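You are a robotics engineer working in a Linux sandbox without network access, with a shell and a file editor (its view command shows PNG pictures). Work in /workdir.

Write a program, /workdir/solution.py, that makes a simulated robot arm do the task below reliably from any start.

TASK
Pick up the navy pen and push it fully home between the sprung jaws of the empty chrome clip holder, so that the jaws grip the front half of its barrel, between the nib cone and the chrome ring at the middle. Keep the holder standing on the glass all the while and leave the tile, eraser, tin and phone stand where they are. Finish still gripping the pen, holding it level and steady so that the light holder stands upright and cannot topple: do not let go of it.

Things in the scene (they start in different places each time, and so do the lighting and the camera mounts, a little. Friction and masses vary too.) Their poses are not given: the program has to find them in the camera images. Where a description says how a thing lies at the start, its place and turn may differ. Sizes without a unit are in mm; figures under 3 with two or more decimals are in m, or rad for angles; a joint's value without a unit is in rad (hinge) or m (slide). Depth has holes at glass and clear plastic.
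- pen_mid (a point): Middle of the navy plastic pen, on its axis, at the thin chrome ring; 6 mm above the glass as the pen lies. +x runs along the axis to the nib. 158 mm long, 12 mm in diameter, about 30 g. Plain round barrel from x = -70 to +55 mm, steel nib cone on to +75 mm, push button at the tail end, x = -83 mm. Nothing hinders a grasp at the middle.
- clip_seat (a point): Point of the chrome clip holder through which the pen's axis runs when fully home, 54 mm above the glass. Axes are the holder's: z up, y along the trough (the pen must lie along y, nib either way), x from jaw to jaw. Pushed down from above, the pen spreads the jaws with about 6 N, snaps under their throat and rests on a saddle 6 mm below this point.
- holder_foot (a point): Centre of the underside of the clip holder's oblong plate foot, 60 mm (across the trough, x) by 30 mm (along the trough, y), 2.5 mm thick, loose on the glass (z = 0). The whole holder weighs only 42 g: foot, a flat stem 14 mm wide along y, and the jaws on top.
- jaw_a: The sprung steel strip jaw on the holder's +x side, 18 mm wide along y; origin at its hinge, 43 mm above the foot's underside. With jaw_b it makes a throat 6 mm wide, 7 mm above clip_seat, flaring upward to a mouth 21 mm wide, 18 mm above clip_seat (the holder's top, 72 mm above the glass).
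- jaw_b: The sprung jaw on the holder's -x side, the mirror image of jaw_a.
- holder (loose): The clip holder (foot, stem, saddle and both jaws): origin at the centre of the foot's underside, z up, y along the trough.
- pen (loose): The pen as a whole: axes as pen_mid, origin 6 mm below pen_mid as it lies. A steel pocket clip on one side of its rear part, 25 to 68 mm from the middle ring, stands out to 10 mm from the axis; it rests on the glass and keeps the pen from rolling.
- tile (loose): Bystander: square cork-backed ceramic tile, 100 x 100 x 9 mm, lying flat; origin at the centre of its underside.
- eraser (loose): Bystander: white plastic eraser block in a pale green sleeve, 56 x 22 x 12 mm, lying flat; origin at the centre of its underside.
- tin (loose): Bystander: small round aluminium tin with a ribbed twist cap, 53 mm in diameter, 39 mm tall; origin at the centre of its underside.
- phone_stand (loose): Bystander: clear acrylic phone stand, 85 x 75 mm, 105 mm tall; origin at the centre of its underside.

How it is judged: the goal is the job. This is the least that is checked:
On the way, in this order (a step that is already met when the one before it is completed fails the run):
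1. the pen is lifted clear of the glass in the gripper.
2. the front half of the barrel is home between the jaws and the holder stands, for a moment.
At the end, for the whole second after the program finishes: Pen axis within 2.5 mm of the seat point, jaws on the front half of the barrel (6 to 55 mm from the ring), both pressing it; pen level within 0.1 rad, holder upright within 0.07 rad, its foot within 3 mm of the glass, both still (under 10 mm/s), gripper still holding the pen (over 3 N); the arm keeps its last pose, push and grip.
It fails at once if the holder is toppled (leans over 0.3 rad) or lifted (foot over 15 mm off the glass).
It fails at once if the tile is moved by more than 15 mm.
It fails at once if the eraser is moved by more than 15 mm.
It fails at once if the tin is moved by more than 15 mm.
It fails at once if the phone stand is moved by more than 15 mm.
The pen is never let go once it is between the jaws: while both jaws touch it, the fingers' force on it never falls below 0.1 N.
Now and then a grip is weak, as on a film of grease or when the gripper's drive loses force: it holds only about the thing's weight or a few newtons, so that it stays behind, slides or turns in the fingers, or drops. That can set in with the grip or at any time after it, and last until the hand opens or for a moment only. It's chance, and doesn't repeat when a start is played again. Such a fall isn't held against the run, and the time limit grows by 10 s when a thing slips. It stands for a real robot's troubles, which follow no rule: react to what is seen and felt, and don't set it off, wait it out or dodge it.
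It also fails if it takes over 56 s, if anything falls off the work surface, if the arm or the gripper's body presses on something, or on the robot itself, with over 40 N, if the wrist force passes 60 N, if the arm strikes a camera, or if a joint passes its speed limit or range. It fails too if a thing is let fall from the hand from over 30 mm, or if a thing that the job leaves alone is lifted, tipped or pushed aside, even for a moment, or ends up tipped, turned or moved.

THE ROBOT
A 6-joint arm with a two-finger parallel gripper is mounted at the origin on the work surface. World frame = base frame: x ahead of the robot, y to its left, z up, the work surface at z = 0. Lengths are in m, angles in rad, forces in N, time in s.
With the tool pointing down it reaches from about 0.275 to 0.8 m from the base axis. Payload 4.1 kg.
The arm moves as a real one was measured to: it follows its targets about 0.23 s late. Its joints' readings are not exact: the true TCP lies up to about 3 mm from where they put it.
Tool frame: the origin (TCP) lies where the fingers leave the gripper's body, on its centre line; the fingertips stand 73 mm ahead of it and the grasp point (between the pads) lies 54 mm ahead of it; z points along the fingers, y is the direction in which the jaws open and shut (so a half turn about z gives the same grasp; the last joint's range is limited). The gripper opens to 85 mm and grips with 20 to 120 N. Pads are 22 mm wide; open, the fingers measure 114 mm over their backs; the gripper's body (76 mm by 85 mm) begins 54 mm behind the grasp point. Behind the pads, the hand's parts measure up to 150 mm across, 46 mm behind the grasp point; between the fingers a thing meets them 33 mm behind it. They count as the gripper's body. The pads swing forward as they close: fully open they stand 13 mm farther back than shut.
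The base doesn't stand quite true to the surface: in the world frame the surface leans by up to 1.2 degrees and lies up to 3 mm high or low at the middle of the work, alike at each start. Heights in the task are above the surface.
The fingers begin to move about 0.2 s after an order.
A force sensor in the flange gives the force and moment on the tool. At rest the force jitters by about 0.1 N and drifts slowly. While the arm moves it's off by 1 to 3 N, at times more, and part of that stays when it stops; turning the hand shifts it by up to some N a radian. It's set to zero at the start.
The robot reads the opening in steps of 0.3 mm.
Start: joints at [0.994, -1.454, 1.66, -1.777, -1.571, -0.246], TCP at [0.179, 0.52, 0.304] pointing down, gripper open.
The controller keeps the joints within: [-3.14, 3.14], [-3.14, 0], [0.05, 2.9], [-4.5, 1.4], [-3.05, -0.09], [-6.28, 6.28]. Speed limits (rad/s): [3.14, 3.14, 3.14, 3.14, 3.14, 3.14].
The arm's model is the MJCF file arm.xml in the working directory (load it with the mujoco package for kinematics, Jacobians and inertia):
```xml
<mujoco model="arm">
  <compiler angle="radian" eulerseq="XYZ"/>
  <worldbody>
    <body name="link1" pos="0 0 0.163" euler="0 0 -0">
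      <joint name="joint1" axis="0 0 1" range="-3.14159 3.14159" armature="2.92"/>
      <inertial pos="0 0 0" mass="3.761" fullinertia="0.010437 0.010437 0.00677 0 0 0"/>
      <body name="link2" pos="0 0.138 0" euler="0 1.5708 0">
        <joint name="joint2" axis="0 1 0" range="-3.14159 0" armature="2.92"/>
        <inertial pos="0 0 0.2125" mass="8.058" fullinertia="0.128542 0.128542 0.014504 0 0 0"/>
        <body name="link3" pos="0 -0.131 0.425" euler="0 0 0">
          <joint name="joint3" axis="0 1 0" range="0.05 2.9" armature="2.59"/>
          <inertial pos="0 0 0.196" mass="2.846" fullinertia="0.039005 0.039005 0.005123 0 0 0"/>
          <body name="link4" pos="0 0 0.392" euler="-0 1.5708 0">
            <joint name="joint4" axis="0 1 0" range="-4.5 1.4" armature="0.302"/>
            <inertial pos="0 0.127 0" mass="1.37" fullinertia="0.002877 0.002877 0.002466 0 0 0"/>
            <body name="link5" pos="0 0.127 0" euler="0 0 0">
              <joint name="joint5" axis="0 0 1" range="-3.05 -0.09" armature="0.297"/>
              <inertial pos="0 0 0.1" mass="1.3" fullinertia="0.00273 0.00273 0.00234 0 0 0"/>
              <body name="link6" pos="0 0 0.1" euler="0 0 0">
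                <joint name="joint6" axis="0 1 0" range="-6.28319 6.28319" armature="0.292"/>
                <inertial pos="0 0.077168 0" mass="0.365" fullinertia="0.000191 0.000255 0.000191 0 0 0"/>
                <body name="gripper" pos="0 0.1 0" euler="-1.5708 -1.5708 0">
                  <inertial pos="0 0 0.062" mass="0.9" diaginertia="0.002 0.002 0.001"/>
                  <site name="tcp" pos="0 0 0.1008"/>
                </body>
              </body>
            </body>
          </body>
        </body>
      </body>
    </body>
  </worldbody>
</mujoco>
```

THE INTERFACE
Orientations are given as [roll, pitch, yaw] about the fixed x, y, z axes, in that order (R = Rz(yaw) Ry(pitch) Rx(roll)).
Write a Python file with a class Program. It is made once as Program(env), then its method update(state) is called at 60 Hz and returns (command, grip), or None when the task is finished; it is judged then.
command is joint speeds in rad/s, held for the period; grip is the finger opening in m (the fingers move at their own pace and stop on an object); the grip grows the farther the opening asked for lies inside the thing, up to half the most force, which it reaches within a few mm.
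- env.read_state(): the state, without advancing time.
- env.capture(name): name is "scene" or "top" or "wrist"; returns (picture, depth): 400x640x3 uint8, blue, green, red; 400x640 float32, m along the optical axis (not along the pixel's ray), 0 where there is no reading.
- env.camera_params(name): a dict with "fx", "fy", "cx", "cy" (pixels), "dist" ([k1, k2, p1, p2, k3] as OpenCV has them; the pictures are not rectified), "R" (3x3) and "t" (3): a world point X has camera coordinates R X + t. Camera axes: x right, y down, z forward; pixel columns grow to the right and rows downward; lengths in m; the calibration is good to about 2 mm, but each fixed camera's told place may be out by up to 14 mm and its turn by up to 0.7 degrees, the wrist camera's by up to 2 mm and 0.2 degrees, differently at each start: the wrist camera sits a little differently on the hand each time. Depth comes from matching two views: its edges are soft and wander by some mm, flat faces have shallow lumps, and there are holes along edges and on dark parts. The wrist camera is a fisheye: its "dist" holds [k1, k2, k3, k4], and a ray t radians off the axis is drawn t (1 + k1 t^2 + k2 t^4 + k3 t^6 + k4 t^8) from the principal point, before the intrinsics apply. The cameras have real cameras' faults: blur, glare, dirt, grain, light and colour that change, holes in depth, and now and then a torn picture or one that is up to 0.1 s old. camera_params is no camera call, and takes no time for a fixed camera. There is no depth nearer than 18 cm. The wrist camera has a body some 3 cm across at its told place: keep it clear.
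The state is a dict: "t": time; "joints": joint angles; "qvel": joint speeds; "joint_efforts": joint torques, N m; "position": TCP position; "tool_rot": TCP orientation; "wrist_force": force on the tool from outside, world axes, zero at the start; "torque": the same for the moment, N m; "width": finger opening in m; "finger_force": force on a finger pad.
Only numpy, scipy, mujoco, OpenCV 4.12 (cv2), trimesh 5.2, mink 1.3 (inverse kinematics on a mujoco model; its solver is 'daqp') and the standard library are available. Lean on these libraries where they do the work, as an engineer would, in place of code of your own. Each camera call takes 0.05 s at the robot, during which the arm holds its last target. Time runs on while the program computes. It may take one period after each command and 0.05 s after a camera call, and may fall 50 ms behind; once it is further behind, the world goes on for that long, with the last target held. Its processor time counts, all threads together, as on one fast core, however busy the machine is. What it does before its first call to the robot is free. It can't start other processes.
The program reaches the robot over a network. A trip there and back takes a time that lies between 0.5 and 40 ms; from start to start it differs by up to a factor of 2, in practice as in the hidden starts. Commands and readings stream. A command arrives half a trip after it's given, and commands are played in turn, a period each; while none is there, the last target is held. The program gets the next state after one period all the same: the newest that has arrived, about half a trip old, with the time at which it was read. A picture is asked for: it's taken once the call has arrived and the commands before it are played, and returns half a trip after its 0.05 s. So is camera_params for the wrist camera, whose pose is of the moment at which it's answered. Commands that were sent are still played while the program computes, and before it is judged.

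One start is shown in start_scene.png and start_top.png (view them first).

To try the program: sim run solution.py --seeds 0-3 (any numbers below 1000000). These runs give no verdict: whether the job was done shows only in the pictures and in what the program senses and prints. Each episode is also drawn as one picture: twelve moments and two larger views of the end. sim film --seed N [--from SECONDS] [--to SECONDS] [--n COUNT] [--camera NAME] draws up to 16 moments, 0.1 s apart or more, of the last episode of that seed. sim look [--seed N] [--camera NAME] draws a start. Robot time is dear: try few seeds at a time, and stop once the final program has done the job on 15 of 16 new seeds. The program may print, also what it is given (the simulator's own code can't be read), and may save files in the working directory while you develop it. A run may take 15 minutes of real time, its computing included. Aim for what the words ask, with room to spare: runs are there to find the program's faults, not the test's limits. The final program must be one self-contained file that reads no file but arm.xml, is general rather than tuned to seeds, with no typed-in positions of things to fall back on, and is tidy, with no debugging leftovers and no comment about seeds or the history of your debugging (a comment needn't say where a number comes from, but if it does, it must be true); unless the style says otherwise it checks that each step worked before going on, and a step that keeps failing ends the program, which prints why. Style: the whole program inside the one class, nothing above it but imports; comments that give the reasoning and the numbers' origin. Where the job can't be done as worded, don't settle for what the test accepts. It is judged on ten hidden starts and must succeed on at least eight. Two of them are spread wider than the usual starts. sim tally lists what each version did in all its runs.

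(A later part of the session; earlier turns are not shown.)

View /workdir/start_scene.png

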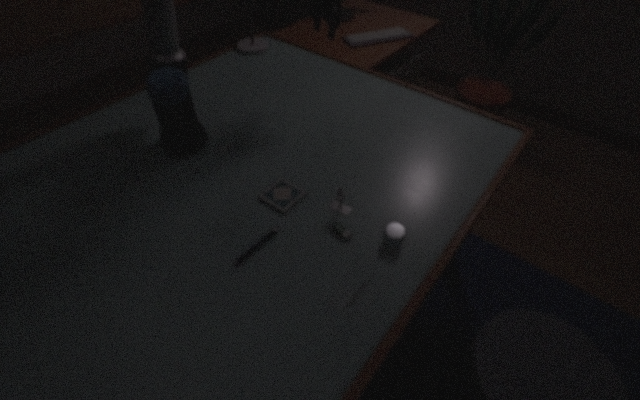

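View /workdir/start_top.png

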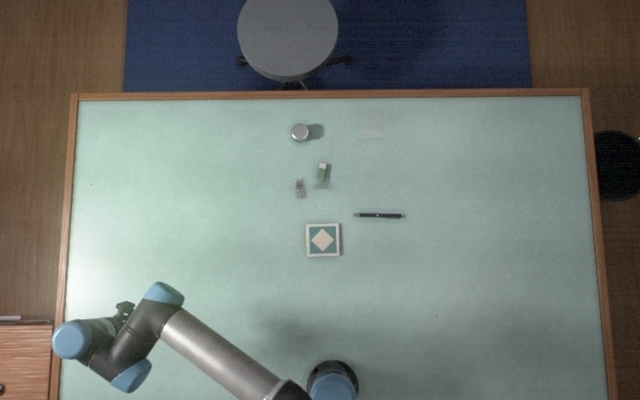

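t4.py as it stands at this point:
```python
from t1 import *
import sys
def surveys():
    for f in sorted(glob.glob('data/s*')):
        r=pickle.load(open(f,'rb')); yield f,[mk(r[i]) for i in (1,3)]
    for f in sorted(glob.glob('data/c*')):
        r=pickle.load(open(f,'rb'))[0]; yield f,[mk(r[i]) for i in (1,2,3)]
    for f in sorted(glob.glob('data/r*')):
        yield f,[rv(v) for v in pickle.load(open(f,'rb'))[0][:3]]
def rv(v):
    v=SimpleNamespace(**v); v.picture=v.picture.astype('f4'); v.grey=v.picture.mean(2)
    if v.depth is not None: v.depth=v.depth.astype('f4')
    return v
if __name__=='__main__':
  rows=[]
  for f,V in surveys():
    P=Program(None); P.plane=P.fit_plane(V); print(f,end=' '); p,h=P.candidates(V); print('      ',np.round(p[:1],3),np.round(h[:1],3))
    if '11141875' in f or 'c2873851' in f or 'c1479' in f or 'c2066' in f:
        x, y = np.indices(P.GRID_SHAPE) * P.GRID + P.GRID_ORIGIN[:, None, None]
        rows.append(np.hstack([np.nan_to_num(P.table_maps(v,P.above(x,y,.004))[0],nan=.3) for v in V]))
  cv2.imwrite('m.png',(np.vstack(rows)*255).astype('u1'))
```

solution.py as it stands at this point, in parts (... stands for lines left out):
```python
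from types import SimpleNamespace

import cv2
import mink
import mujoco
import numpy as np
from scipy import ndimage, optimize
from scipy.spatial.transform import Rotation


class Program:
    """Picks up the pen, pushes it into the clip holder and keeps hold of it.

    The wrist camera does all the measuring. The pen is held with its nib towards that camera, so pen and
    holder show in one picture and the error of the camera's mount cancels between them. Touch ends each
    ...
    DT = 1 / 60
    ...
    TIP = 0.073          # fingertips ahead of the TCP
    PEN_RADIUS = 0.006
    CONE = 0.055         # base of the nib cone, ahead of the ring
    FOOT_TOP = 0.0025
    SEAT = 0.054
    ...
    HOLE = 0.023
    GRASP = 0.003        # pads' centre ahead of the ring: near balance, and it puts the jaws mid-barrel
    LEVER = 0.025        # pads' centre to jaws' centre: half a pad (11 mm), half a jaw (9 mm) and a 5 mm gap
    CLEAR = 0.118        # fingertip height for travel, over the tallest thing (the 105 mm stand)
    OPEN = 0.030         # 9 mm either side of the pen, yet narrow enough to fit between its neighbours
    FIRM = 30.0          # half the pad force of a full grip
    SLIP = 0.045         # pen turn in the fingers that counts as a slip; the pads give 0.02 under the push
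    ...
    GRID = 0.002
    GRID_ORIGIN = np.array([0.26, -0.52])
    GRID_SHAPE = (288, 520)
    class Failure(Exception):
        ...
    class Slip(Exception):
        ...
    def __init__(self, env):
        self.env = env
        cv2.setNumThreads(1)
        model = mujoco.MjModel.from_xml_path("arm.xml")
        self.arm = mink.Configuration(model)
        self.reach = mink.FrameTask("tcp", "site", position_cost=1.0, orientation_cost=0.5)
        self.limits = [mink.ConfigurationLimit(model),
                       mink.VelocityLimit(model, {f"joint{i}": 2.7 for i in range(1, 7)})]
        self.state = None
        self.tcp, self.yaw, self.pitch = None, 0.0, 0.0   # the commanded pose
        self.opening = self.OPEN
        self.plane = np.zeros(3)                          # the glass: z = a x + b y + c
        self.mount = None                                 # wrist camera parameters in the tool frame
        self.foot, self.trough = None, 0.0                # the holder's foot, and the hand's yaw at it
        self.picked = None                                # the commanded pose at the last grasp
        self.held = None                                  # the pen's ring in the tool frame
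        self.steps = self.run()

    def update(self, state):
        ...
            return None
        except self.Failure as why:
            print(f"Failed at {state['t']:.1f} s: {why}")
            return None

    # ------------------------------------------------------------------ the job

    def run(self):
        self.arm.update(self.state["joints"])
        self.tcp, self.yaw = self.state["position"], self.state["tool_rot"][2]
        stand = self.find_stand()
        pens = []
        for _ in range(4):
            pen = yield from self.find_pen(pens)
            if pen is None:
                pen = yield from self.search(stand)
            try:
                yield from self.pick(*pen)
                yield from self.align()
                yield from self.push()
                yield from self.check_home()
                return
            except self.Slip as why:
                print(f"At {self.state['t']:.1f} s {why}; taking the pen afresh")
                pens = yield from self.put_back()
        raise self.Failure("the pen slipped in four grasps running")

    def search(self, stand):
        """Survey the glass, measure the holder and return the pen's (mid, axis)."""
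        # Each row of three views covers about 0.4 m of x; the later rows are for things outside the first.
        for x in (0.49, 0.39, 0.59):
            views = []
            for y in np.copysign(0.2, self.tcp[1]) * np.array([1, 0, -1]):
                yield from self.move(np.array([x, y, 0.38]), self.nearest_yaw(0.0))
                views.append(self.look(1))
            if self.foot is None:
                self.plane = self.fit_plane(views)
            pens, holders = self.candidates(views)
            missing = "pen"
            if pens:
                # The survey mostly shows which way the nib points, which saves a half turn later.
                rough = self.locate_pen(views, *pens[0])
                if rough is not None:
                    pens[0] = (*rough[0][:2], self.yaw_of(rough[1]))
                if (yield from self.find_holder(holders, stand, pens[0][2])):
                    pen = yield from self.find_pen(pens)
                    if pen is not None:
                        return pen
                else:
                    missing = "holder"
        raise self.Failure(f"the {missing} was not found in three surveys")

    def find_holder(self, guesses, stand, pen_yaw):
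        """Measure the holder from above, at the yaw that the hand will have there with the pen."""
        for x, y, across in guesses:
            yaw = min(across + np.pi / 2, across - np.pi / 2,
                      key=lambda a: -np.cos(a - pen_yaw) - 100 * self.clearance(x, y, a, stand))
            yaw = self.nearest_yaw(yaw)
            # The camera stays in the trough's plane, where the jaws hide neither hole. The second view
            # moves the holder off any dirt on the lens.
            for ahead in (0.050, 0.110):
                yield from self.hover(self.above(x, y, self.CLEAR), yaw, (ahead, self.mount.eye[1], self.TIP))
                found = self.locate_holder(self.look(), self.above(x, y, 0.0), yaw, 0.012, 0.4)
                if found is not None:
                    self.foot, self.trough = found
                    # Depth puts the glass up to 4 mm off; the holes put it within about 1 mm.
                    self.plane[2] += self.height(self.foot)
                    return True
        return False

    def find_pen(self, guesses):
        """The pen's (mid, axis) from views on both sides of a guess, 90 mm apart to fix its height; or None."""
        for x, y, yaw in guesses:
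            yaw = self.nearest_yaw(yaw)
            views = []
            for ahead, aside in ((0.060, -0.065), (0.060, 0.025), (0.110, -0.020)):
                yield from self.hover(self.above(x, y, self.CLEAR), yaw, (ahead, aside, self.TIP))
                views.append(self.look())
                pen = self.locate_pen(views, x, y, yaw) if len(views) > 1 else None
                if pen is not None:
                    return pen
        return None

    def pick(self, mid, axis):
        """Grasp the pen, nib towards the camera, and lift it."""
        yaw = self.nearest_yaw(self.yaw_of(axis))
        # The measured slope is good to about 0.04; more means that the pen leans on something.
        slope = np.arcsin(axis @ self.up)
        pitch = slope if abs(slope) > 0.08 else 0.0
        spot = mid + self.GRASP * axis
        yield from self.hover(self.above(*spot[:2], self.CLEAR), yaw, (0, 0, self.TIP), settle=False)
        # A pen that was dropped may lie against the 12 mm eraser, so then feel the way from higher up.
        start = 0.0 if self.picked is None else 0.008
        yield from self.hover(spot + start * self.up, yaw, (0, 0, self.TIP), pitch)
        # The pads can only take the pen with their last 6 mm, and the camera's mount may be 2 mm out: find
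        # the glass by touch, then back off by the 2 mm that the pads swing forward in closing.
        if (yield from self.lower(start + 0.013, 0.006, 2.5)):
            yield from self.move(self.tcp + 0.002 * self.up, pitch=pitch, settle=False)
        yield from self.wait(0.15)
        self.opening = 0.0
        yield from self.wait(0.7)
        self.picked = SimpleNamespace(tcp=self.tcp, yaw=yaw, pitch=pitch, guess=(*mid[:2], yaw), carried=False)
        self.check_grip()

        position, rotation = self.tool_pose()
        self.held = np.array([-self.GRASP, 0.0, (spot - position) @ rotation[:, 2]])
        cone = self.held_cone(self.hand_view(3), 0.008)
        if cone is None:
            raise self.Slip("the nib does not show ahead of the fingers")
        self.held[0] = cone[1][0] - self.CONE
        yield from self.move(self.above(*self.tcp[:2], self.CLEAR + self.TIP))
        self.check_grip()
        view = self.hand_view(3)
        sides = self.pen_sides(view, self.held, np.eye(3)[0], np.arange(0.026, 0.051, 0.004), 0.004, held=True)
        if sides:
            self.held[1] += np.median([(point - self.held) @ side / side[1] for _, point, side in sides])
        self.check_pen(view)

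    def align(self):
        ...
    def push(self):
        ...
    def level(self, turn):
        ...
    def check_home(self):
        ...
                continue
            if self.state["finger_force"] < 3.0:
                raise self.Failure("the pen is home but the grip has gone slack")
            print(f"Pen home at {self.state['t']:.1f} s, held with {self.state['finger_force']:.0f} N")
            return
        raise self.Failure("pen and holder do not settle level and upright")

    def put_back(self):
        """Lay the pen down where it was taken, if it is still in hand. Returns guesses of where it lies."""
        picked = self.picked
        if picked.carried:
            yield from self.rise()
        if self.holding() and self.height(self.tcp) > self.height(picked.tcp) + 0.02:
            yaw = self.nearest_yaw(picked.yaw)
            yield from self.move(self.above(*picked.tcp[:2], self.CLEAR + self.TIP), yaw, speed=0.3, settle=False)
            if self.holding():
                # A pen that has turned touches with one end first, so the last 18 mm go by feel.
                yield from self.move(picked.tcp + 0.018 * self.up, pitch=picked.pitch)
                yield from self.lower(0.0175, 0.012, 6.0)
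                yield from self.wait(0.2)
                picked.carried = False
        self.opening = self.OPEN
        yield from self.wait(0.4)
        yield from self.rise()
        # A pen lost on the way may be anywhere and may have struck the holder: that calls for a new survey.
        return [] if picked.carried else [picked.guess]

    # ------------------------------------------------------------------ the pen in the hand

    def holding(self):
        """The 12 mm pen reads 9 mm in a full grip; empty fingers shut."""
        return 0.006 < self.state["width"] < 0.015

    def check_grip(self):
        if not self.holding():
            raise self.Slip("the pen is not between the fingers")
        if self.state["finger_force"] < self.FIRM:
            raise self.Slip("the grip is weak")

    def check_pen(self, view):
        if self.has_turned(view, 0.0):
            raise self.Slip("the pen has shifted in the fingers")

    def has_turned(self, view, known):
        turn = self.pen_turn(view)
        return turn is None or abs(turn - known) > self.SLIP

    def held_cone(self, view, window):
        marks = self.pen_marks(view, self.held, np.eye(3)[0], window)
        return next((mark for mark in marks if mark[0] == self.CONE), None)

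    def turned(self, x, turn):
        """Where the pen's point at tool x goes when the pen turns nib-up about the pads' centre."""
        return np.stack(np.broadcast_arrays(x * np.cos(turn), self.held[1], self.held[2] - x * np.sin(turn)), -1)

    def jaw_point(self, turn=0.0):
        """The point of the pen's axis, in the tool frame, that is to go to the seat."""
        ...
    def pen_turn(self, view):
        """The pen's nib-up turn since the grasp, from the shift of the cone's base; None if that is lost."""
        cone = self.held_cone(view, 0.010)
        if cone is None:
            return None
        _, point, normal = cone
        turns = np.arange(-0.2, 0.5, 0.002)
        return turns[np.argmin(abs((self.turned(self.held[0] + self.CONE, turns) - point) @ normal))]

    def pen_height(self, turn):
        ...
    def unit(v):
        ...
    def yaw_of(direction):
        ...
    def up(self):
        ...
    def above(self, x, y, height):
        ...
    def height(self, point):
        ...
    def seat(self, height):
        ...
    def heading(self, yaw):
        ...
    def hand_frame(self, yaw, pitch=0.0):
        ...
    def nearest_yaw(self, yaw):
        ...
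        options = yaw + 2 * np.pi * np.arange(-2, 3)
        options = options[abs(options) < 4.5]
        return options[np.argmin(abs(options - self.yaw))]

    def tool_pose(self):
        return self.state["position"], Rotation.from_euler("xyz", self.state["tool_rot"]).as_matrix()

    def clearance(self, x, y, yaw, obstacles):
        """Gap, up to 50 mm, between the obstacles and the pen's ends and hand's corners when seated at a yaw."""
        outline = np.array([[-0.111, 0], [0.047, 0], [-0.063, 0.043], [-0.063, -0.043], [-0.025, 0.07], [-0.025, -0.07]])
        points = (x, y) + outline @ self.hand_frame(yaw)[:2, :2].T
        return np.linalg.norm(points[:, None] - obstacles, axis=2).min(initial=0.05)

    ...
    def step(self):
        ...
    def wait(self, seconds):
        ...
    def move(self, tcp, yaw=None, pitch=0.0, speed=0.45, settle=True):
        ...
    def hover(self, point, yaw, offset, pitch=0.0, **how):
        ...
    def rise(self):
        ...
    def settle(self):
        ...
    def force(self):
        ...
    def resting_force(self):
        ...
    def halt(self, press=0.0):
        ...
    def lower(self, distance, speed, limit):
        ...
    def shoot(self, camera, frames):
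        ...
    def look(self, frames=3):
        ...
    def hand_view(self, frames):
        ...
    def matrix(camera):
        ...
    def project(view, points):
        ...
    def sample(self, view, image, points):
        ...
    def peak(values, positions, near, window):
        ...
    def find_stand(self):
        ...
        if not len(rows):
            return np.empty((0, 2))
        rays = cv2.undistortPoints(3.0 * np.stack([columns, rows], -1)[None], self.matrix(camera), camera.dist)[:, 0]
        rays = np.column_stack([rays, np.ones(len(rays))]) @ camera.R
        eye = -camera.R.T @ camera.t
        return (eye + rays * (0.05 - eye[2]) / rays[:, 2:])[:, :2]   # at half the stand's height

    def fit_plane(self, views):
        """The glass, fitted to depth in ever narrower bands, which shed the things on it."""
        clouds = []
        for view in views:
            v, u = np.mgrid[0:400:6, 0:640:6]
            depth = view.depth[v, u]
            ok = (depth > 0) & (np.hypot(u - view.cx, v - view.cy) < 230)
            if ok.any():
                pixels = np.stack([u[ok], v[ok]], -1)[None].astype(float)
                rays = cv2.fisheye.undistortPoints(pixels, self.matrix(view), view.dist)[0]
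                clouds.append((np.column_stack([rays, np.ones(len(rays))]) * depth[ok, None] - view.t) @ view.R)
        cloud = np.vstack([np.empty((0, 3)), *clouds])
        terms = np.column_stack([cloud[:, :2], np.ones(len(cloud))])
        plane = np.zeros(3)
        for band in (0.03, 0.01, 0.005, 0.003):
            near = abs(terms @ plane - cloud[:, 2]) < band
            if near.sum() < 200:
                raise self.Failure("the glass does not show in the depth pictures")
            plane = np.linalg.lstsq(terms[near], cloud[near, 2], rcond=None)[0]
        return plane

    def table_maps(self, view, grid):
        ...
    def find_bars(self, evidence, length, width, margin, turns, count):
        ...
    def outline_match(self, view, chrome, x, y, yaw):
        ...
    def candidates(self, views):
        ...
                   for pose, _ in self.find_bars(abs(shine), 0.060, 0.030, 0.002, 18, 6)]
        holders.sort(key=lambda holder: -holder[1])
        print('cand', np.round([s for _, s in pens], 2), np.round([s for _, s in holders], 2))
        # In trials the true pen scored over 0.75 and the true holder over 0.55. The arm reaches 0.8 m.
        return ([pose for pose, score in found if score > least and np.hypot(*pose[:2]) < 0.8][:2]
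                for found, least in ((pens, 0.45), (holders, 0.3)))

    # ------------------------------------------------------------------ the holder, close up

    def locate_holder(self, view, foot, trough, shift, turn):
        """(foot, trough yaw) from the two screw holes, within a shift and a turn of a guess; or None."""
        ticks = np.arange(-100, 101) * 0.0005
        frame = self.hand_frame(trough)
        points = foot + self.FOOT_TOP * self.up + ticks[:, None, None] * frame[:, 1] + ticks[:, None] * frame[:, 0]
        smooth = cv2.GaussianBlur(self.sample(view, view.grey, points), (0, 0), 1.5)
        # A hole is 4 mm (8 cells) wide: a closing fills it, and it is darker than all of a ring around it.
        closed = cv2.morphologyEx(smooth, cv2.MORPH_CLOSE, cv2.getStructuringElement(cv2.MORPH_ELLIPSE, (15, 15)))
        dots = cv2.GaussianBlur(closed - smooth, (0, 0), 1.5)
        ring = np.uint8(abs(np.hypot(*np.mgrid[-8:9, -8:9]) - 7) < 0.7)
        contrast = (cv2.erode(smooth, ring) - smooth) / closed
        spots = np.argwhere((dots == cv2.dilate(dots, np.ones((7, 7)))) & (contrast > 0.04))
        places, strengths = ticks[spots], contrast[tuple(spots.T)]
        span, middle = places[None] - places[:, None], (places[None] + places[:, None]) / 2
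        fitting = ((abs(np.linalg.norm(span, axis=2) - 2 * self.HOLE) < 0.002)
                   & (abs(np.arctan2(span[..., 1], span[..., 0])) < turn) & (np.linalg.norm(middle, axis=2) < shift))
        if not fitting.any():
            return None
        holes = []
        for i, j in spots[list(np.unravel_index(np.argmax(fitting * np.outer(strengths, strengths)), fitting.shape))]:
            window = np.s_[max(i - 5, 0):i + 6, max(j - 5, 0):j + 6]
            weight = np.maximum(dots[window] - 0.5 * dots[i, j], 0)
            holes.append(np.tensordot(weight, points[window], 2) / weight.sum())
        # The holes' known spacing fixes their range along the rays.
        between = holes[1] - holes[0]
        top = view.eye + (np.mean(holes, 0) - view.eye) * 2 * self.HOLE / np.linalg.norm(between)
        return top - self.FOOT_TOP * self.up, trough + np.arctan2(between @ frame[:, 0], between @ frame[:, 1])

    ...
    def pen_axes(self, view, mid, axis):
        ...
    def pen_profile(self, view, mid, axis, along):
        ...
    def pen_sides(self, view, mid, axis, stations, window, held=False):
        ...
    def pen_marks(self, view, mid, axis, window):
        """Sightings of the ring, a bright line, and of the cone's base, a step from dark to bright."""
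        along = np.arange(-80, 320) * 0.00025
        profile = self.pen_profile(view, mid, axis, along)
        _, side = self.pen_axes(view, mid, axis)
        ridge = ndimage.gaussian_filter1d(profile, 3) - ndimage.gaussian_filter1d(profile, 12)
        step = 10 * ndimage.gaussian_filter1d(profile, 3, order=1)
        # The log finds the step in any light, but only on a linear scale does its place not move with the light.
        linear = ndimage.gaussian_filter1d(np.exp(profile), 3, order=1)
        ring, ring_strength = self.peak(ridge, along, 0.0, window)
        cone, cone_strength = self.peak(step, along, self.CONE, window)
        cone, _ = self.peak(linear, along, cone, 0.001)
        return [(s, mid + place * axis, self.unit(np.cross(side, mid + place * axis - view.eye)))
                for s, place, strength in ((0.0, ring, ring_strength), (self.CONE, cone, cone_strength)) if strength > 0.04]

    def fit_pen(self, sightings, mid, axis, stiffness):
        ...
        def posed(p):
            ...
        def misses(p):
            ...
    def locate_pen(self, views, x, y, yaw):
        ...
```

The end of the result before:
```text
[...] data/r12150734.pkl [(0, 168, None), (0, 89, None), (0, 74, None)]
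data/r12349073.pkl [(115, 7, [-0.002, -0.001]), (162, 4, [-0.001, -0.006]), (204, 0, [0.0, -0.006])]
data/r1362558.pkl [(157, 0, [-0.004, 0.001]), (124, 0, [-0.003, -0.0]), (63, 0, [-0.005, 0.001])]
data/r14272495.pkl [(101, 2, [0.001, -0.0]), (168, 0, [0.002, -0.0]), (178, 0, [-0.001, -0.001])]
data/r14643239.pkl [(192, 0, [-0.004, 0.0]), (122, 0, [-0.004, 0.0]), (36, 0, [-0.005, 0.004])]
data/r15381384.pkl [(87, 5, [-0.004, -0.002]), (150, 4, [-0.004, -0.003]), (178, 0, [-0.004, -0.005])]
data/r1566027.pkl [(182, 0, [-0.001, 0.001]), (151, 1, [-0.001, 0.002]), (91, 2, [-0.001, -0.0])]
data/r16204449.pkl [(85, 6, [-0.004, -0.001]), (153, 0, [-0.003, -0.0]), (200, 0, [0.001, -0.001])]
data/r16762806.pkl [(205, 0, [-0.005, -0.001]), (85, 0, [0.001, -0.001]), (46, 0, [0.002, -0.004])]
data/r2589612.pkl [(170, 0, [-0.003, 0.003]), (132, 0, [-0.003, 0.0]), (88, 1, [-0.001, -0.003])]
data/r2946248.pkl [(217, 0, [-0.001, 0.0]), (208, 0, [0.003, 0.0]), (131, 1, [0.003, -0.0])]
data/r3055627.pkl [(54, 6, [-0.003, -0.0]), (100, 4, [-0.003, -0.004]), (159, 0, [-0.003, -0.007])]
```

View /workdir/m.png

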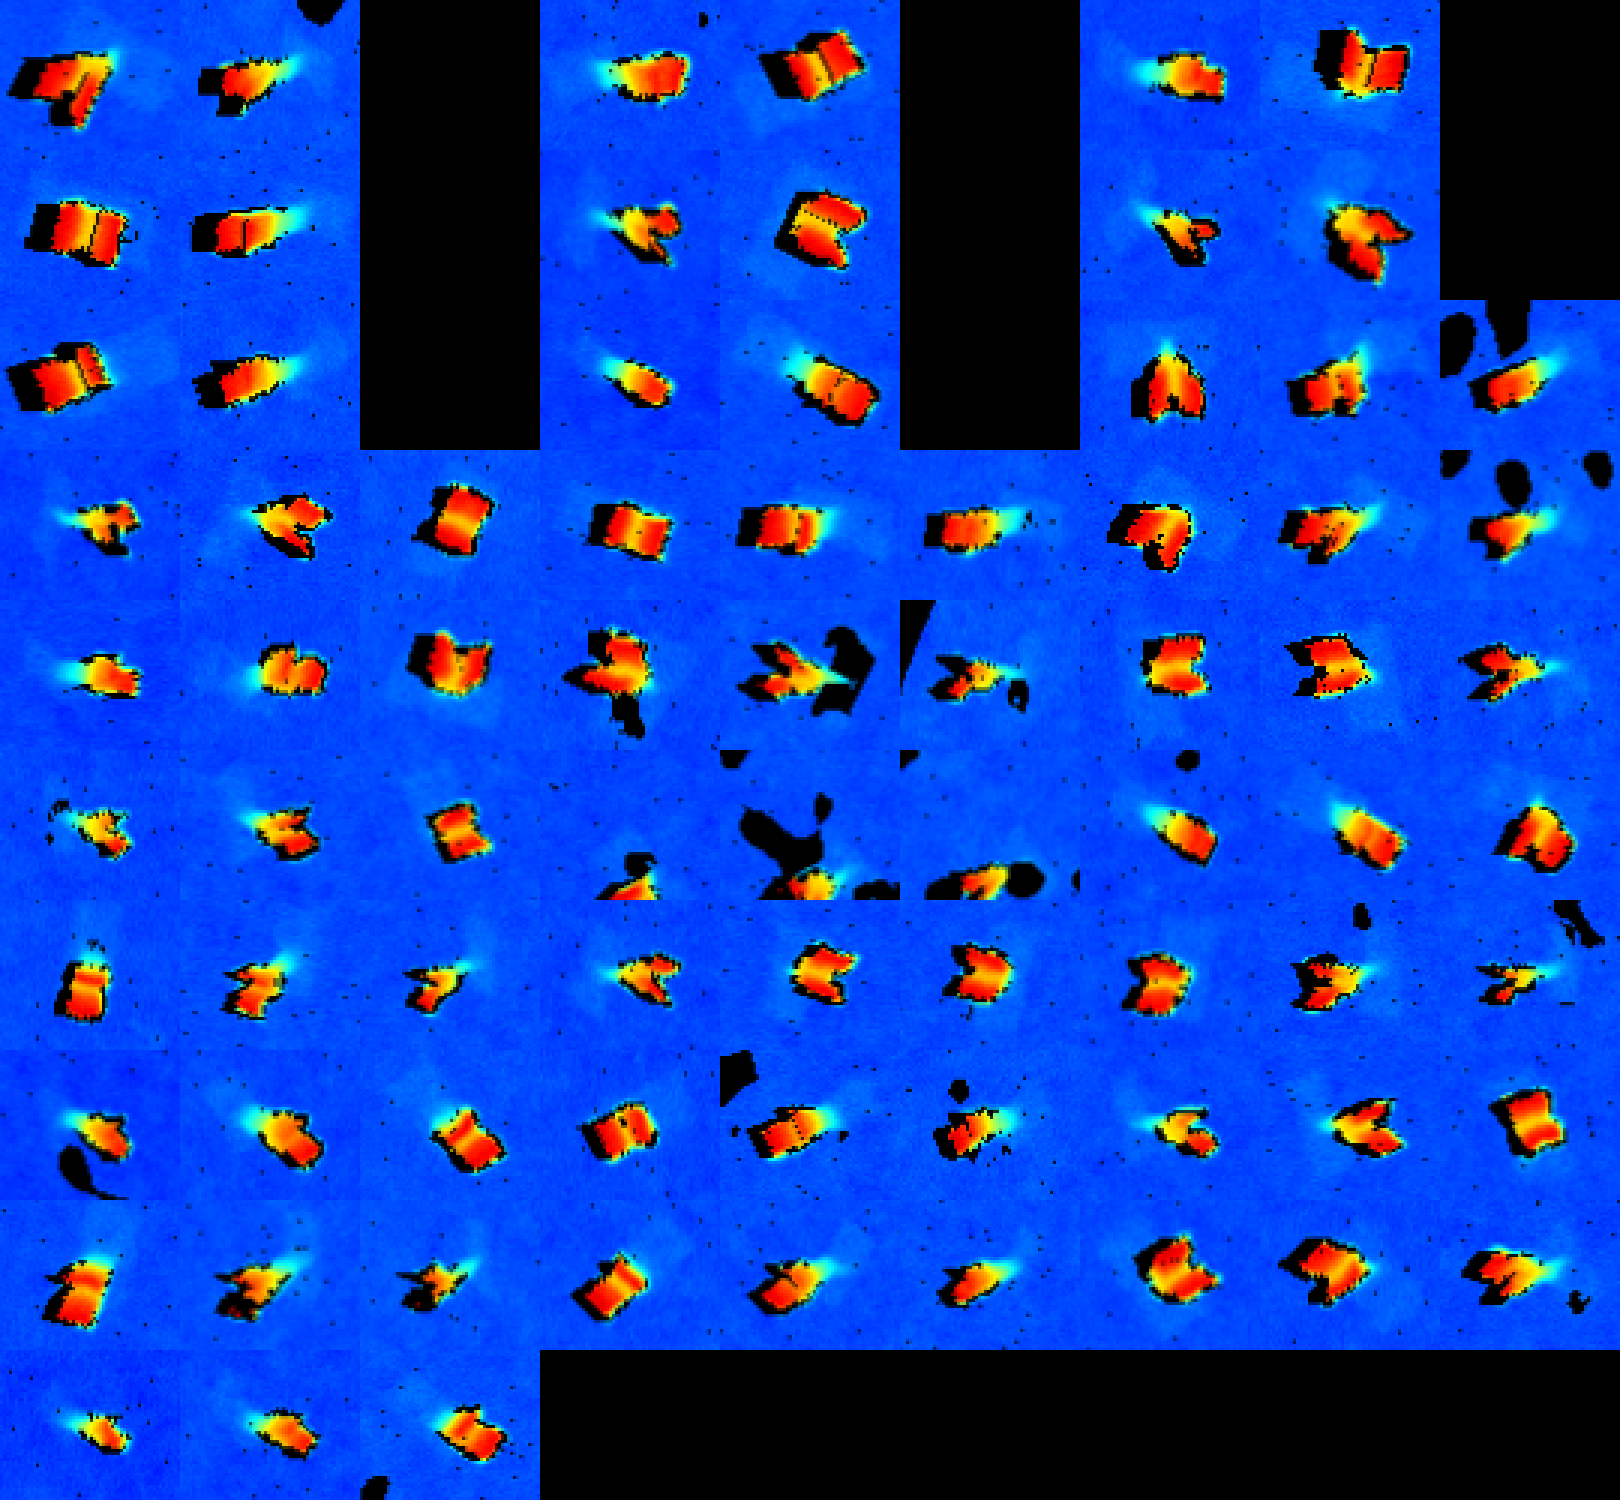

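```bash
cd /workdir; python - <<'E'
s=open('solution.py').read()
def between(a,b,new):
    global s
    i=s.index(a); j=s.index(b,i); s=s[:i]+new+s[j:]
def rep(a,b):
    global s
    assert s.count(a)==1,a
    s=s.replace(a,b)
rep("from scipy import ndimage, optimize\n","from scipy import ndimage, optimize\nfrom scipy.spatial import KDTree\n")
rep('''        self.picked = None                                # the commanded pose at the last grasp
''','''        self.pickup = None                                # the hand's pose for grasping the pen where it lay
''')
between("    def run(self):","    def find_pen(",'''    def run(self):
        self.arm.update(self.state["joints"])
        self.tcp, self.yaw = self.state["position"], self.state["tool_rot"][2]
        stand = self.find_stand()
        guesses, straddling = [], False
        for _ in range(5):
            if not straddling:
                pen = (yield from self.find_pen(guesses)) or (yield from self.search())
                yield from self.straddle(*pen)
            try:
                yield from self.grasp()
                yield from self.align(stand)
                yield from self.push()
                yield from self.check_home()
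                return
            except self.Slip as why:
                print(f"At {self.state['t']:.1f} s {why}; taking the pen afresh")
                guesses, straddling = yield from self.put_back()
        raise self.Failure("five grasps of the pen have failed")

    def search(self):
        """Survey the glass, measure the holder and return the pen's (mid, axis)."""
        # A row of three views covers about 0.4 m of x; the later rows are for things outside the first.
        for x in (0.49, 0.39, 0.59):
            views = []
            for y in np.copysign(0.2, self.tcp[1]) * np.array([1, 0, -1]):
                yield from self.move(np.array([x, y, 0.38]), self.nearest_yaw(0.0))
                views.append(self.look(1))
            cloud = np.vstack([self.cloud(view) for view in views])
            if self.foot is None:
                self.plane = self.fit_plane(cloud)
            guesses, jaws = self.pen_guesses(views), self.jaws_guess(cloud)
            missing = "pen" if jaws is not None else "holder"
            if jaws is None or not guesses:
                continue
            # Turning half way to the pen's yaw already saves time later.
            if not (yield from self.find_holder(jaws, (self.yaw + self.nearest_yaw(guesses[0][2])) / 2)):
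                missing = "holder"
                continue
            pen = yield from self.find_pen(guesses)
            if pen is not None:
                return pen
        raise self.Failure(f"the {missing} was not found in three surveys")

    def find_holder(self, jaws, yaw):
        """Measure the holder from straight above, where its jaws hide neither screw hole."""
        # Against glare or lens dirt, look from 65 mm off: one of two square directions runs near the trough.
        for off in ((0, 0), (0.065, 0), (0, 0.065)):
            yield from self.hover(self.above(*jaws, self.CLEAR), yaw, (*(self.mount.eye[:2] - off), self.TIP))
            found = self.locate_holder(self.look(), self.above(*jaws, 0.0), yaw, 0.012, np.pi)
            if found is not None:
                self.foot, self.trough = found
                # Depth puts the glass up to 4 mm off; the holes put it within about 1 mm.
                self.plane[2] += self.height(self.foot)
                return True
        return False

''')
between("    def pick(self","    def push(",'''    def straddle(self, mid, axis):
        """Bring the open fingers down on both sides of the pen, with the camera over its nib."""
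        yaw = self.nearest_yaw(self.yaw_of(axis))
        # The measured slope is good to about 0.04; more means that the pen leans on something.
        slope = np.arcsin(axis @ self.up)
        pitch = slope if abs(slope) > 0.08 else 0.0
        spot = mid + self.GRASP * axis
        if abs(yaw - self.yaw) > 0.3 or np.linalg.norm((spot - self.tcp)[:2]) > 0.01:
            yield from self.hover(self.above(*spot[:2], self.CLEAR), yaw, (0, 0, self.TIP), settle=False)
        # A pen that was dropped may lie against the 12 mm eraser, so then feel the way from higher up.
        start = -0.0015 if self.pickup is None else 0.008
        yield from self.hover(spot + start * self.up, yaw, (0, 0, self.TIP), pitch)
        # The pads can only take the pen with their last 6 mm, and the camera's mount may be 2 mm out: find
        # the glass by touch, then back off by the 2 mm that the pads swing forward in closing.
        if (yield from self.lower(start + 0.013, 0.005, 2.5)):
            yield from self.move(self.tcp + 0.002 * self.up, pitch=pitch, settle=False)
        depth = (spot - self.tcp) @ self.hand_frame(yaw, pitch)[:, 2]
        self.pickup = SimpleNamespace(tcp=self.tcp, yaw=yaw, pitch=pitch, guess=(*mid[:2], yaw),
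                                      ring=np.array([-self.GRASP, 0.0, depth]))

    def grasp(self):
        """Close on the pen, lift it and measure where it sits in the fingers."""
        yield from self.wait(0.15)
        self.opening = 0.0
        yield from self.wait(0.7)
        self.check_grip()
        # The pen still lies on the glass, so its cone's base now marks what "not turned" looks like.
        self.held = self.pickup.ring.copy()
        cone = self.held_cone(self.hand_view(3), 0.008)
        if cone is None:
            raise self.Slip("the nib does not show ahead of the fingers")
        self.held[0] = cone[1][0] - self.CONE
        yield from self.move(self.above(*self.tcp[:2], self.CLEAR + self.TIP))
        self.check_grip()
        view = self.hand_view(3)
        sides = self.pen_sides(view, self.held, np.eye(3)[0], np.arange(0.026, 0.051, 0.004), 0.004, held=True)
        if sides:
            self.held[1] += np.median([(point - self.held) @ side / side[1] for _, point, side in sides])
        self.check_pen(view)

    def align(self, stand):
        """Carry the pen over the holder, measure the holder again and centre the pen over its mouth."""
        # The nib may point either way: keep clear of the stand, and otherwise turn least.
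        self.trough = self.nearest_yaw(max(self.trough, self.trough + np.pi,
                                           key=lambda yaw: np.cos(yaw - self.yaw) + 100 * self.clearance(yaw, stand)))
        jaws = self.jaw_point()
        clear = self.CLEAR + self.TIP - jaws[2] - self.SEAT
        # Standing 6 mm aside keeps the pen from hiding a screw hole, and 30 mm over the seat its underside
        # clears the holder's top by 6 mm. The later views move the holes off glare or lens dirt.
        yield from self.hover(self.seat(clear), self.trough, jaws + (0, 0.006, 0), speed=0.3, settle=False)
        self.check_grip()
        for height, ahead, aside in ((0.030, 0, 0.006), (0.034, 0.030, 0.010), (0.034, 0.080, -0.015)):
            yield from self.hover(self.seat(height), self.trough, jaws + (ahead, aside, 0))
            self.check_grip()
            self.check_pen(self.hand_view(3))
            found = self.locate_holder(self.look(), self.foot, self.trough, 0.009, 0.15)
            if found is not None:
                break
        else:
            raise self.Failure("the holder is not seen again under the pen")
        # Sideways only this measure counts, since it shares the mount's error with that of the pen.
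        foot, self.trough = found
        self.foot = foot + self.up * ((self.foot - foot) @ self.up) / 2
        yield from self.hover(self.seat(0.027), self.trough, jaws, settle=False)
        yield from self.hover(self.seat(0.018), self.trough, jaws)

''')
between("    def put_back(","    # ------------------------------------------------------------------ the pen in",'''    def put_back(self):
        """Lay the pen down where it was taken, if it is still in hand, and open.

        Returns guesses of where the pen lies, and whether it lies between the fingers, ready for a new grasp.
        """
        pickup = self.pickup
        if self.holding() and np.linalg.norm(self.tcp - pickup.tcp) > 0.001:
            yield from self.rise()
            yaw = self.nearest_yaw(pickup.yaw)
            yield from self.move(self.above(*pickup.tcp[:2], self.CLEAR + self.TIP), yaw, speed=0.3, settle=False)
            if not self.holding():
                self.opening = self.OPEN
                return [], False
            # A pen that has turned touches with one end first, so the last 15 mm go by feel.
            yield from self.move(pickup.tcp + 0.015 * self.up, pitch=pickup.pitch)
            yield from self.lower(0.015, 0.012, 6.0)
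        laid = self.holding()
        self.opening = self.OPEN
        yield from self.wait(0.5)
        if laid and not (yield from self.lower((self.tcp - pickup.tcp) @ self.up, 0.012, 2.5)):
            yield from self.settle()
            if self.held_cone(self.hand_view(3), 0.005, pickup.ring) is not None:
                return [pickup.guess], True
        yield from self.rise()
        # A pen lost on the way may be anywhere and may have struck the holder: that calls for a new survey.
        near = np.linalg.norm((self.tcp - pickup.tcp)[:2]) < 0.02
        return [pickup.guess] if near else [], False

''')
rep('''        if abs(yaw - self.yaw) > 0.3 or np.linalg.norm((spot - self.tcp)[:2]) > 0.01:
            yield from''','''        yield from''')
between("    def held_cone(","    def turned(",'''    def held_cone(self, view, window, ring):
        """The sighting of the cone's base for a pen that runs along tool x with its ring near a point; or None."""
        return next((mark for mark in self.pen_marks(view, ring, np.eye(3)[0], window) if mark[0] == self.CONE), None)

''')
rep("self.held_cone(self.hand_view(3), 0.008)","self.held_cone(self.hand_view(3), 0.008, self.held)")
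rep("self.held_cone(view, 0.010)","self.held_cone(view, 0.010, self.held)")
rep("    def clearance(self, x, y, yaw, obstacles):","    def clearance(self, yaw, obstacles):")
rep("points = (x, y) + outline","points = self.foot[:2] + outline")
between("    def fit_plane(","    # ------------------------------------------------------------------ the holder, close",'''    def in_sight(self, view, u, v):
        """Pixels that show the table: the hand fills the picture below row 232, and the lens is dark at its rim."""
        return (v > 2) & (v < 232) & (np.hypot(u - view.cx, v - view.cy) < 290)

    def cloud(self, view):
        """World points of a view's depth, within the search grid."""
        v, u = np.nonzero(view.depth)
        keep = self.in_sight(view, u, v) & ((u + v) % 2 == 0)
        u, v = u[keep], v[keep]
        if not len(u):
            return np.empty((0, 3))
        rays = cv2.fisheye.undistortPoints(np.stack([u, v], -1)[None].astype(float), self.matrix(view), view.dist)[0]
        points = (np.column_stack([rays, np.ones(len(rays))]) * view.depth[v, u, None] - view.t) @ view.R
        cells = (points[:, :2] - self.GRID_ORIGIN) / self.GRID
        return points[((cells > 0) & (cells < self.GRID_SHAPE)).all(1)]

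    def fit_plane(self, cloud):
        """The glass, fitted in ever narrower bands, which shed the things on it."""
        terms, heights = np.column_stack([cloud[::10, :2], np.ones(len(cloud[::10]))]), cloud[::10, 2]
        plane = np.zeros(3)
        for band in (0.03, 0.01, 0.005, 0.003):
            near = abs(terms @ plane - heights) < band
            if near.sum() < 200:
                raise self.Failure("the glass does not show in the depth pictures")
            plane = np.linalg.lstsq(terms[near], heights[near], rcond=None)[0]
        return plane

    def jaws_guess(self, cloud):
        """(x, y) of the holder's jaws, or None. Nothing else with depth stands over the tin's 39 mm."""
        heights = cloud[:, 2] - self.above(cloud[:, 0], cloud[:, 1], 0.0)[:, 2]
        tall = cloud[(heights > 0.048) & (heights < 0.085), :2]
        densest = max(KDTree(tall).query_ball_point(tall, 0.02), key=len, default=[])
        print('jaws', len(tall), len(densest))
        return np.median(tall[densest], 0) if len(densest) >= 20 else None

    def darkness(self, view, grid):
        """How much darker than the glass around each grid point looks, 1 for the pen's navy; NaN where unseen."""
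        pixels = self.project(view, grid)
        seen = self.in_sight(view, pixels[..., 0], pixels[..., 1])
        logs = np.log(cv2.remap(view.grey, pixels, None, cv2.INTER_LINEAR) + 8)
        nearest = ndimage.distance_transform_edt(~seen[4::8, 4::8], return_distances=False, return_indices=True)
        glass = cv2.resize(ndimage.median_filter(logs[4::8, 4::8][tuple(nearest)], 9), logs.shape[::-1])
        return np.where(seen, np.clip((glass - logs) / 0.5, 0, 1), np.nan)

    def pen_guesses(self, views):
        """Up to two (x, y, yaw) of a dark bar with a clear surround, best first."""
        x, y = np.indices(self.GRID_SHAPE) * self.GRID + self.GRID_ORIGIN[:, None, None]
        grid = self.above(x, y, self.PEN_RADIUS)
        maps = np.array([self.darkness(view, grid) for view in views])
        # Low things coincide in the mean of the views, while tall things and lens dirt do not.
        dark = np.float32(np.nansum(maps, 0) / np.maximum(np.isfinite(maps).sum(0), 1.5))
        i, j = np.mgrid[-43:44, -43:44] * self.GRID
        yaws = np.arange(30) * np.pi / 30
        scores = []
        for yaw in yaws:
            # The navy part is some 135 mm long; the first 7 mm around it are left to its shadow.
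            outside = np.maximum(abs(i * np.cos(yaw) + j * np.sin(yaw)) - 0.135 / 2,
                                 abs(j * np.cos(yaw) - i * np.sin(yaw)) - self.PEN_RADIUS)
            body, surround = outside < 0, (outside > 0.007) & (outside < 0.017)
            scores.append(cv2.filter2D(dark, -1, np.float32(body / body.sum() - surround / surround.sum())))
        best = np.max(scores, 0) * (np.hypot(x, y) < 0.8)   # the arm's reach
        guesses = []
        # In trials the pen scored over 0.75, and shadows up to 0.6.
        while len(guesses) < 2 and best.max() > 0.45:
            cell = np.unravel_index(best.argmax(), best.shape)
            print('penscore', best[cell])
            guess = (x[cell], y[cell], yaws[np.argmax([score[cell] for score in scores])])
            # The survey mostly shows which way the nib points, which saves a half turn later.
            pen = self.locate_pen(views, *guess)
            guesses.append(guess if pen is None else (*pen[0][:2], self.yaw_of(pen[1])))
            best = best * (np.hypot(x - x[cell], y - y[cell]) > 0.1)
        return guesses

''')
rep("(self.CONE, cone, cone_strength)) if strength > 0.04]","(self.CONE, cone, cone_strength)) if strength > 0.08]")
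rep('''        holes = []
''','''        print('holes', np.sort(strengths)[::-1][:4], (fitting * np.sqrt(np.outer(strengths, strengths))).max())
        holes = []
''')
open('solution.py','w').write(s)
E
cat > t6.py <<'E'
from t4 import *
for f,V in surveys():
    P=Program(None); t=time.time(); c=np.vstack([P.cloud(v) for v in V]); P.plane=P.fit_plane(c); j=P.jaws_guess(c); t1=time.time()-t; g=P.pen_guesses(V)
    print(f,P.plane,j,np.round(g,3).tolist(),round(t1,2),round(time.time()-t,2))
    if '/c' in f: v=mk(pickle.load(open(f,'rb'))[0][4])
    elif '/r' in f: v=rv(pickle.load(open(f,'rb'))[0][3])
    else: continue
    print('    ->',[P.locate_holder(v,P.above(*j,0.),a,.012,np.pi) for a in (0,)])
E
python t6.py | grep -v '^pen '
```

```text
jaws 191 191
penscore 0.82055575
penscore 0.5786162
data/s2150806.pkl [0.0027 0.0218 0.0002] [0.5217 0.2983] [[0.54, -0.259, 0.297], [0.518, 0.268, 1.571]] 0.03 0.41
jaws 226 223
penscore 0.77009976
data/s2150807.pkl [0.0043 0.0195 0.0002] [ 0.6309 -0.1649] [[0.431, 0.286, -2.89]] 0.03 0.35
jaws 199 198
penscore 0.8461811
data/s2150808.pkl [ 0.0027  0.0214 -0.003 ] [ 0.6529 -0.2155] [[0.525, 0.224, 2.966]] 0.03 0.33
jaws 233 233
penscore 0.8301407
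penscore 0.48454213
data/s2150884.pkl [0.0041 0.0204 0.0002] [0.5613 0.1788] [[0.527, -0.352, 2.265], [0.54, 0.152, 0.838]] 0.03 0.36
jaws 202 201
penscore 0.7653037
penscore 0.558321
data/s2150886.pkl [0.0028 0.0216 0.0039] [ 0.589 -0.197] [[0.501, 0.178, -1.327], [0.452, 0.006, 1.152]] 0.03 0.43
jaws 152 152
penscore 0.86877316
data/s2150890.pkl [ 0.0034  0.0192 -0.0005] [ 0.4846 -0.2622] [[0.448, 0.186, 2.065]] 0.04 0.44
jaws 194 194
penscore 0.9240535
data/s2150958.pkl [ 0.0062  0.0204 -0.0002] [0.578  0.2708] [[0.466, -0.211, -2.513]] 0.04 0.43
jaws 154 153
penscore 0.91357225
data/s2150971.pkl [0.0037 0.022  0.0038] [ 0.4786 -0.3379] [[0.532, 0.279, 2.951]] 0.04 0.44
jaws 272 271
penscore 0.84360397
data/c10116415.pkl [0.0019 0.0203 0.004 ] [0.4351 0.1862] [[0.52, -0.182, 0.67]] 0.06 0.53
holes [0.5338 0.4666] 0.49908465
    -> [(array([0.4341, 0.1872, 0.0046]), np.float64(0.049865790545122676))]
jaws 239 239
penscore 0.75344056
penscore 0.4562782
data/c14793614.pkl [0.0028 0.0216 0.004 ] [ 0.5898 -0.197 ] [[0.5, 0.178, -1.327], [0.45, 0.002, 1.152]] 0.06 0.49
holes [0.5409 0.5272] 0.53401464
    -> [(array([ 0.5867, -0.1987,  0.0011]), np.float64(1.1555661733332403))]
jaws 294 293
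penscore 0.8272352
penscore 0.45141545
data/c206633.pkl [0.0042 0.0204 0.0002] [0.5612 0.1797] [[0.528, -0.351, 2.265], [0.54, 0.154, 0.838]] 0.04 0.42
holes [0.6235 0.5476 0.0649] 0.584335
    -> [(array([0.5611, 0.1788, 0.0049]), np.float64(-0.2695075551148662))]
jaws 236 236
penscore 0.8291169
penscore 0.5457736
data/c2873851.pkl [ 0.0028  0.0219 -0.0001] [0.5214 0.2993] [[0.54, -0.259, 0.307], [0.518, 0.27, 1.571]] 0.06 0.45
holes [0.5574 0.53  ] 0.5435087
    -> [(array([0.5208, 0.2976, 0.0088]), np.float64(-0.6077802535535439))]
jaws 271 268
penscore 0.8635926
data/c6700566.pkl [ 0.0028  0.0215 -0.0033] [ 0.6535 -0.2137] [[0.525, 0.225, 2.961]] 0.06 0.4
holes [0.56   0.4767] 0.51669466
    -> [(array([ 0.6547, -0.2126, -0.0043]), np.float64(-0.2521592310618616))]
jaws 212 212
penscore 0.8370846
data/r11141875.pkl [0.0047 0.0218 0.0016] [0.6384 0.3057] [[0.663, -0.151, 0.205]] 0.04 0.39
holes [0.1875 0.1345 0.1181 0.0727] 0.08330697
    -> [(array([0.6361, 0.3088, 0.0046]), np.float64(0.5399963979779203))]
jaws 270 270
penscore 0.8890643
data/r11360337.pkl [0.0029 0.02   0.0011] [0.618 0.129] [[0.447, -0.216, -2.694]] 0.05 0.48
holes [0.5876 0.5294 0.1037] 0.5577721
    -> [(array([0.6176, 0.1292, 0.0068]), np.float64(-1.4073697349108198))]
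jaws 174 174
penscore 0.9020676
data/r11396220.pkl [0.0042 0.0192 0.0006] [ 0.5208 -0.2438] [[0.625, 0.229, 2.344]] 0.05 0.42
holes [0.5699 0.5544 0.085  0.0767] 0.56205326
    -> [(array([ 0.5231, -0.2443, -0.0014]), np.float64(-1.1814469980151456))]
jaws 161 161
penscore 0.88781905
data/r12150734.pkl [ 0.005   0.022  -0.0024] [0.4727 0.266 ] [[0.573, -0.263, -1.188]] 0.05 0.39
    -> [None]
jaws 248 248
penscore 0.88792104
data/r12349073.pkl [0.0037 0.0194 0.0029] [ 0.435  -0.1953] [[0.545, 0.302, 3.13]] 0.05 0.45
holes [0.558  0.5555 0.1489] 0.55670637
    -> [(array([ 0.4336, -0.1949, -0.0006]), np.float64(-0.3960319961204571))]
jaws 174 174
penscore 0.88771206
data/r1362558.pkl [0.0052 0.0205 0.0012] [0.4198 0.2388] [[0.546, -0.147, 2.5]] 0.05 0.46
holes [0.5241 0.4946] 0.50915223
    -> [(array([0.4238, 0.2377, 0.0059]), np.float64(1.3137409180322068))]
jaws 228 227
penscore 0.8778739
data/r14272495.pkl [0.0019 0.0197 0.0014] [ 0.5865 -0.0988] [[0.627, 0.309, -1.353]] 0.05 0.44
holes [0.4969 0.4834 0.0768 0.055 ] 0.49013042
    -> [(array([ 0.5882, -0.0988,  0.0026]), np.float64(1.316468300270075))]
jaws 176 176
penscore 0.89124036
data/r14643239.pkl [ 0.0063  0.0208 -0.0022] [0.5278 0.3066] [[0.415, -0.282, -2.509]] 0.04 0.42
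holes [0.5348 0.4627 0.1264 0.1231] 0.49743655
    -> [(array([0.5329, 0.3047, 0.0087]), np.float64(1.3914117854807748))]
jaws 216 213
penscore 0.87825686
data/r15381384.pkl [0.0009 0.0219 0.0024] [ 0.4799 -0.2885] [[0.508, 0.289, -0.6]] 0.05 0.43
holes [0.5362 0.498 ] 0.5167367
    -> [(array([ 0.4854, -0.2882, -0.003 ]), np.float64(-0.8047313342049982))]
jaws 218 218
penscore 0.9004842
penscore 0.55291975
data/r1566027.pkl [0.0019 0.0217 0.0018] [0.5336 0.2654] [[0.443, -0.289, 1.139], [0.532, 0.25, 1.676]] 0.05 0.45
holes [0.5358 0.4144 0.0734] 0.47123018
    -> [(array([0.5341, 0.2626, 0.0085]), np.float64(0.44640684975940487))]
jaws 219 218
penscore 0.8257218
data/r16204449.pkl [0.003  0.0184 0.0008] [ 0.5804 -0.1947] [[0.483, 0.158, -0.775]] 0.04 0.38
holes [0.5312 0.4827] 0.5063827
    -> [(array([ 0.5837, -0.1932, -0.0016]), np.float64(-1.1362132584092863))]
jaws 165 165
penscore 0.8526175
data/r16762806.pkl [ 0.0033  0.022  -0.0004] [0.4138 0.3283] [[0.562, -0.181, 0.454]] 0.04 0.39
holes [0.5871 0.5516] 0.56907916
    -> [(array([0.4143, 0.3281, 0.0099]), np.float64(1.3412129596281757))]
jaws 195 195
penscore 0.7723575
data/r2589612.pkl [0.004  0.0206 0.0015] [0.4954 0.3315] [[0.607, -0.248, -1.886]] 0.04 0.42
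holes [0.5142 0.4757 0.1226 0.0461] 0.49460778
    -> [(array([0.4993, 0.3309, 0.0103]), np.float64(0.761281187111057))]
jaws 280 280
penscore 0.7918556
data/r2946248.pkl [0.0057 0.0194 0.0007] [0.5958 0.1463] [[0.492, -0.124, 2.78]] 0.04 0.39
holes [0.5152 0.3286] 0.411462
    -> [(array([0.5942, 0.1468, 0.0059]), np.float64(-0.9346366705830794))]
jaws 159 158
penscore 0.89137244
data/r3055627.pkl [0.0053 0.0225 0.0008] [ 0.5309 -0.3645] [[0.416, 0.221, -2.514]] 0.04 0.38
holes [0.5668 0.5044 0.0442] 0.5347282
    -> [(array([ 0.5329, -0.3707, -0.0037]), np.float64(-0.6707550019863374))]
```

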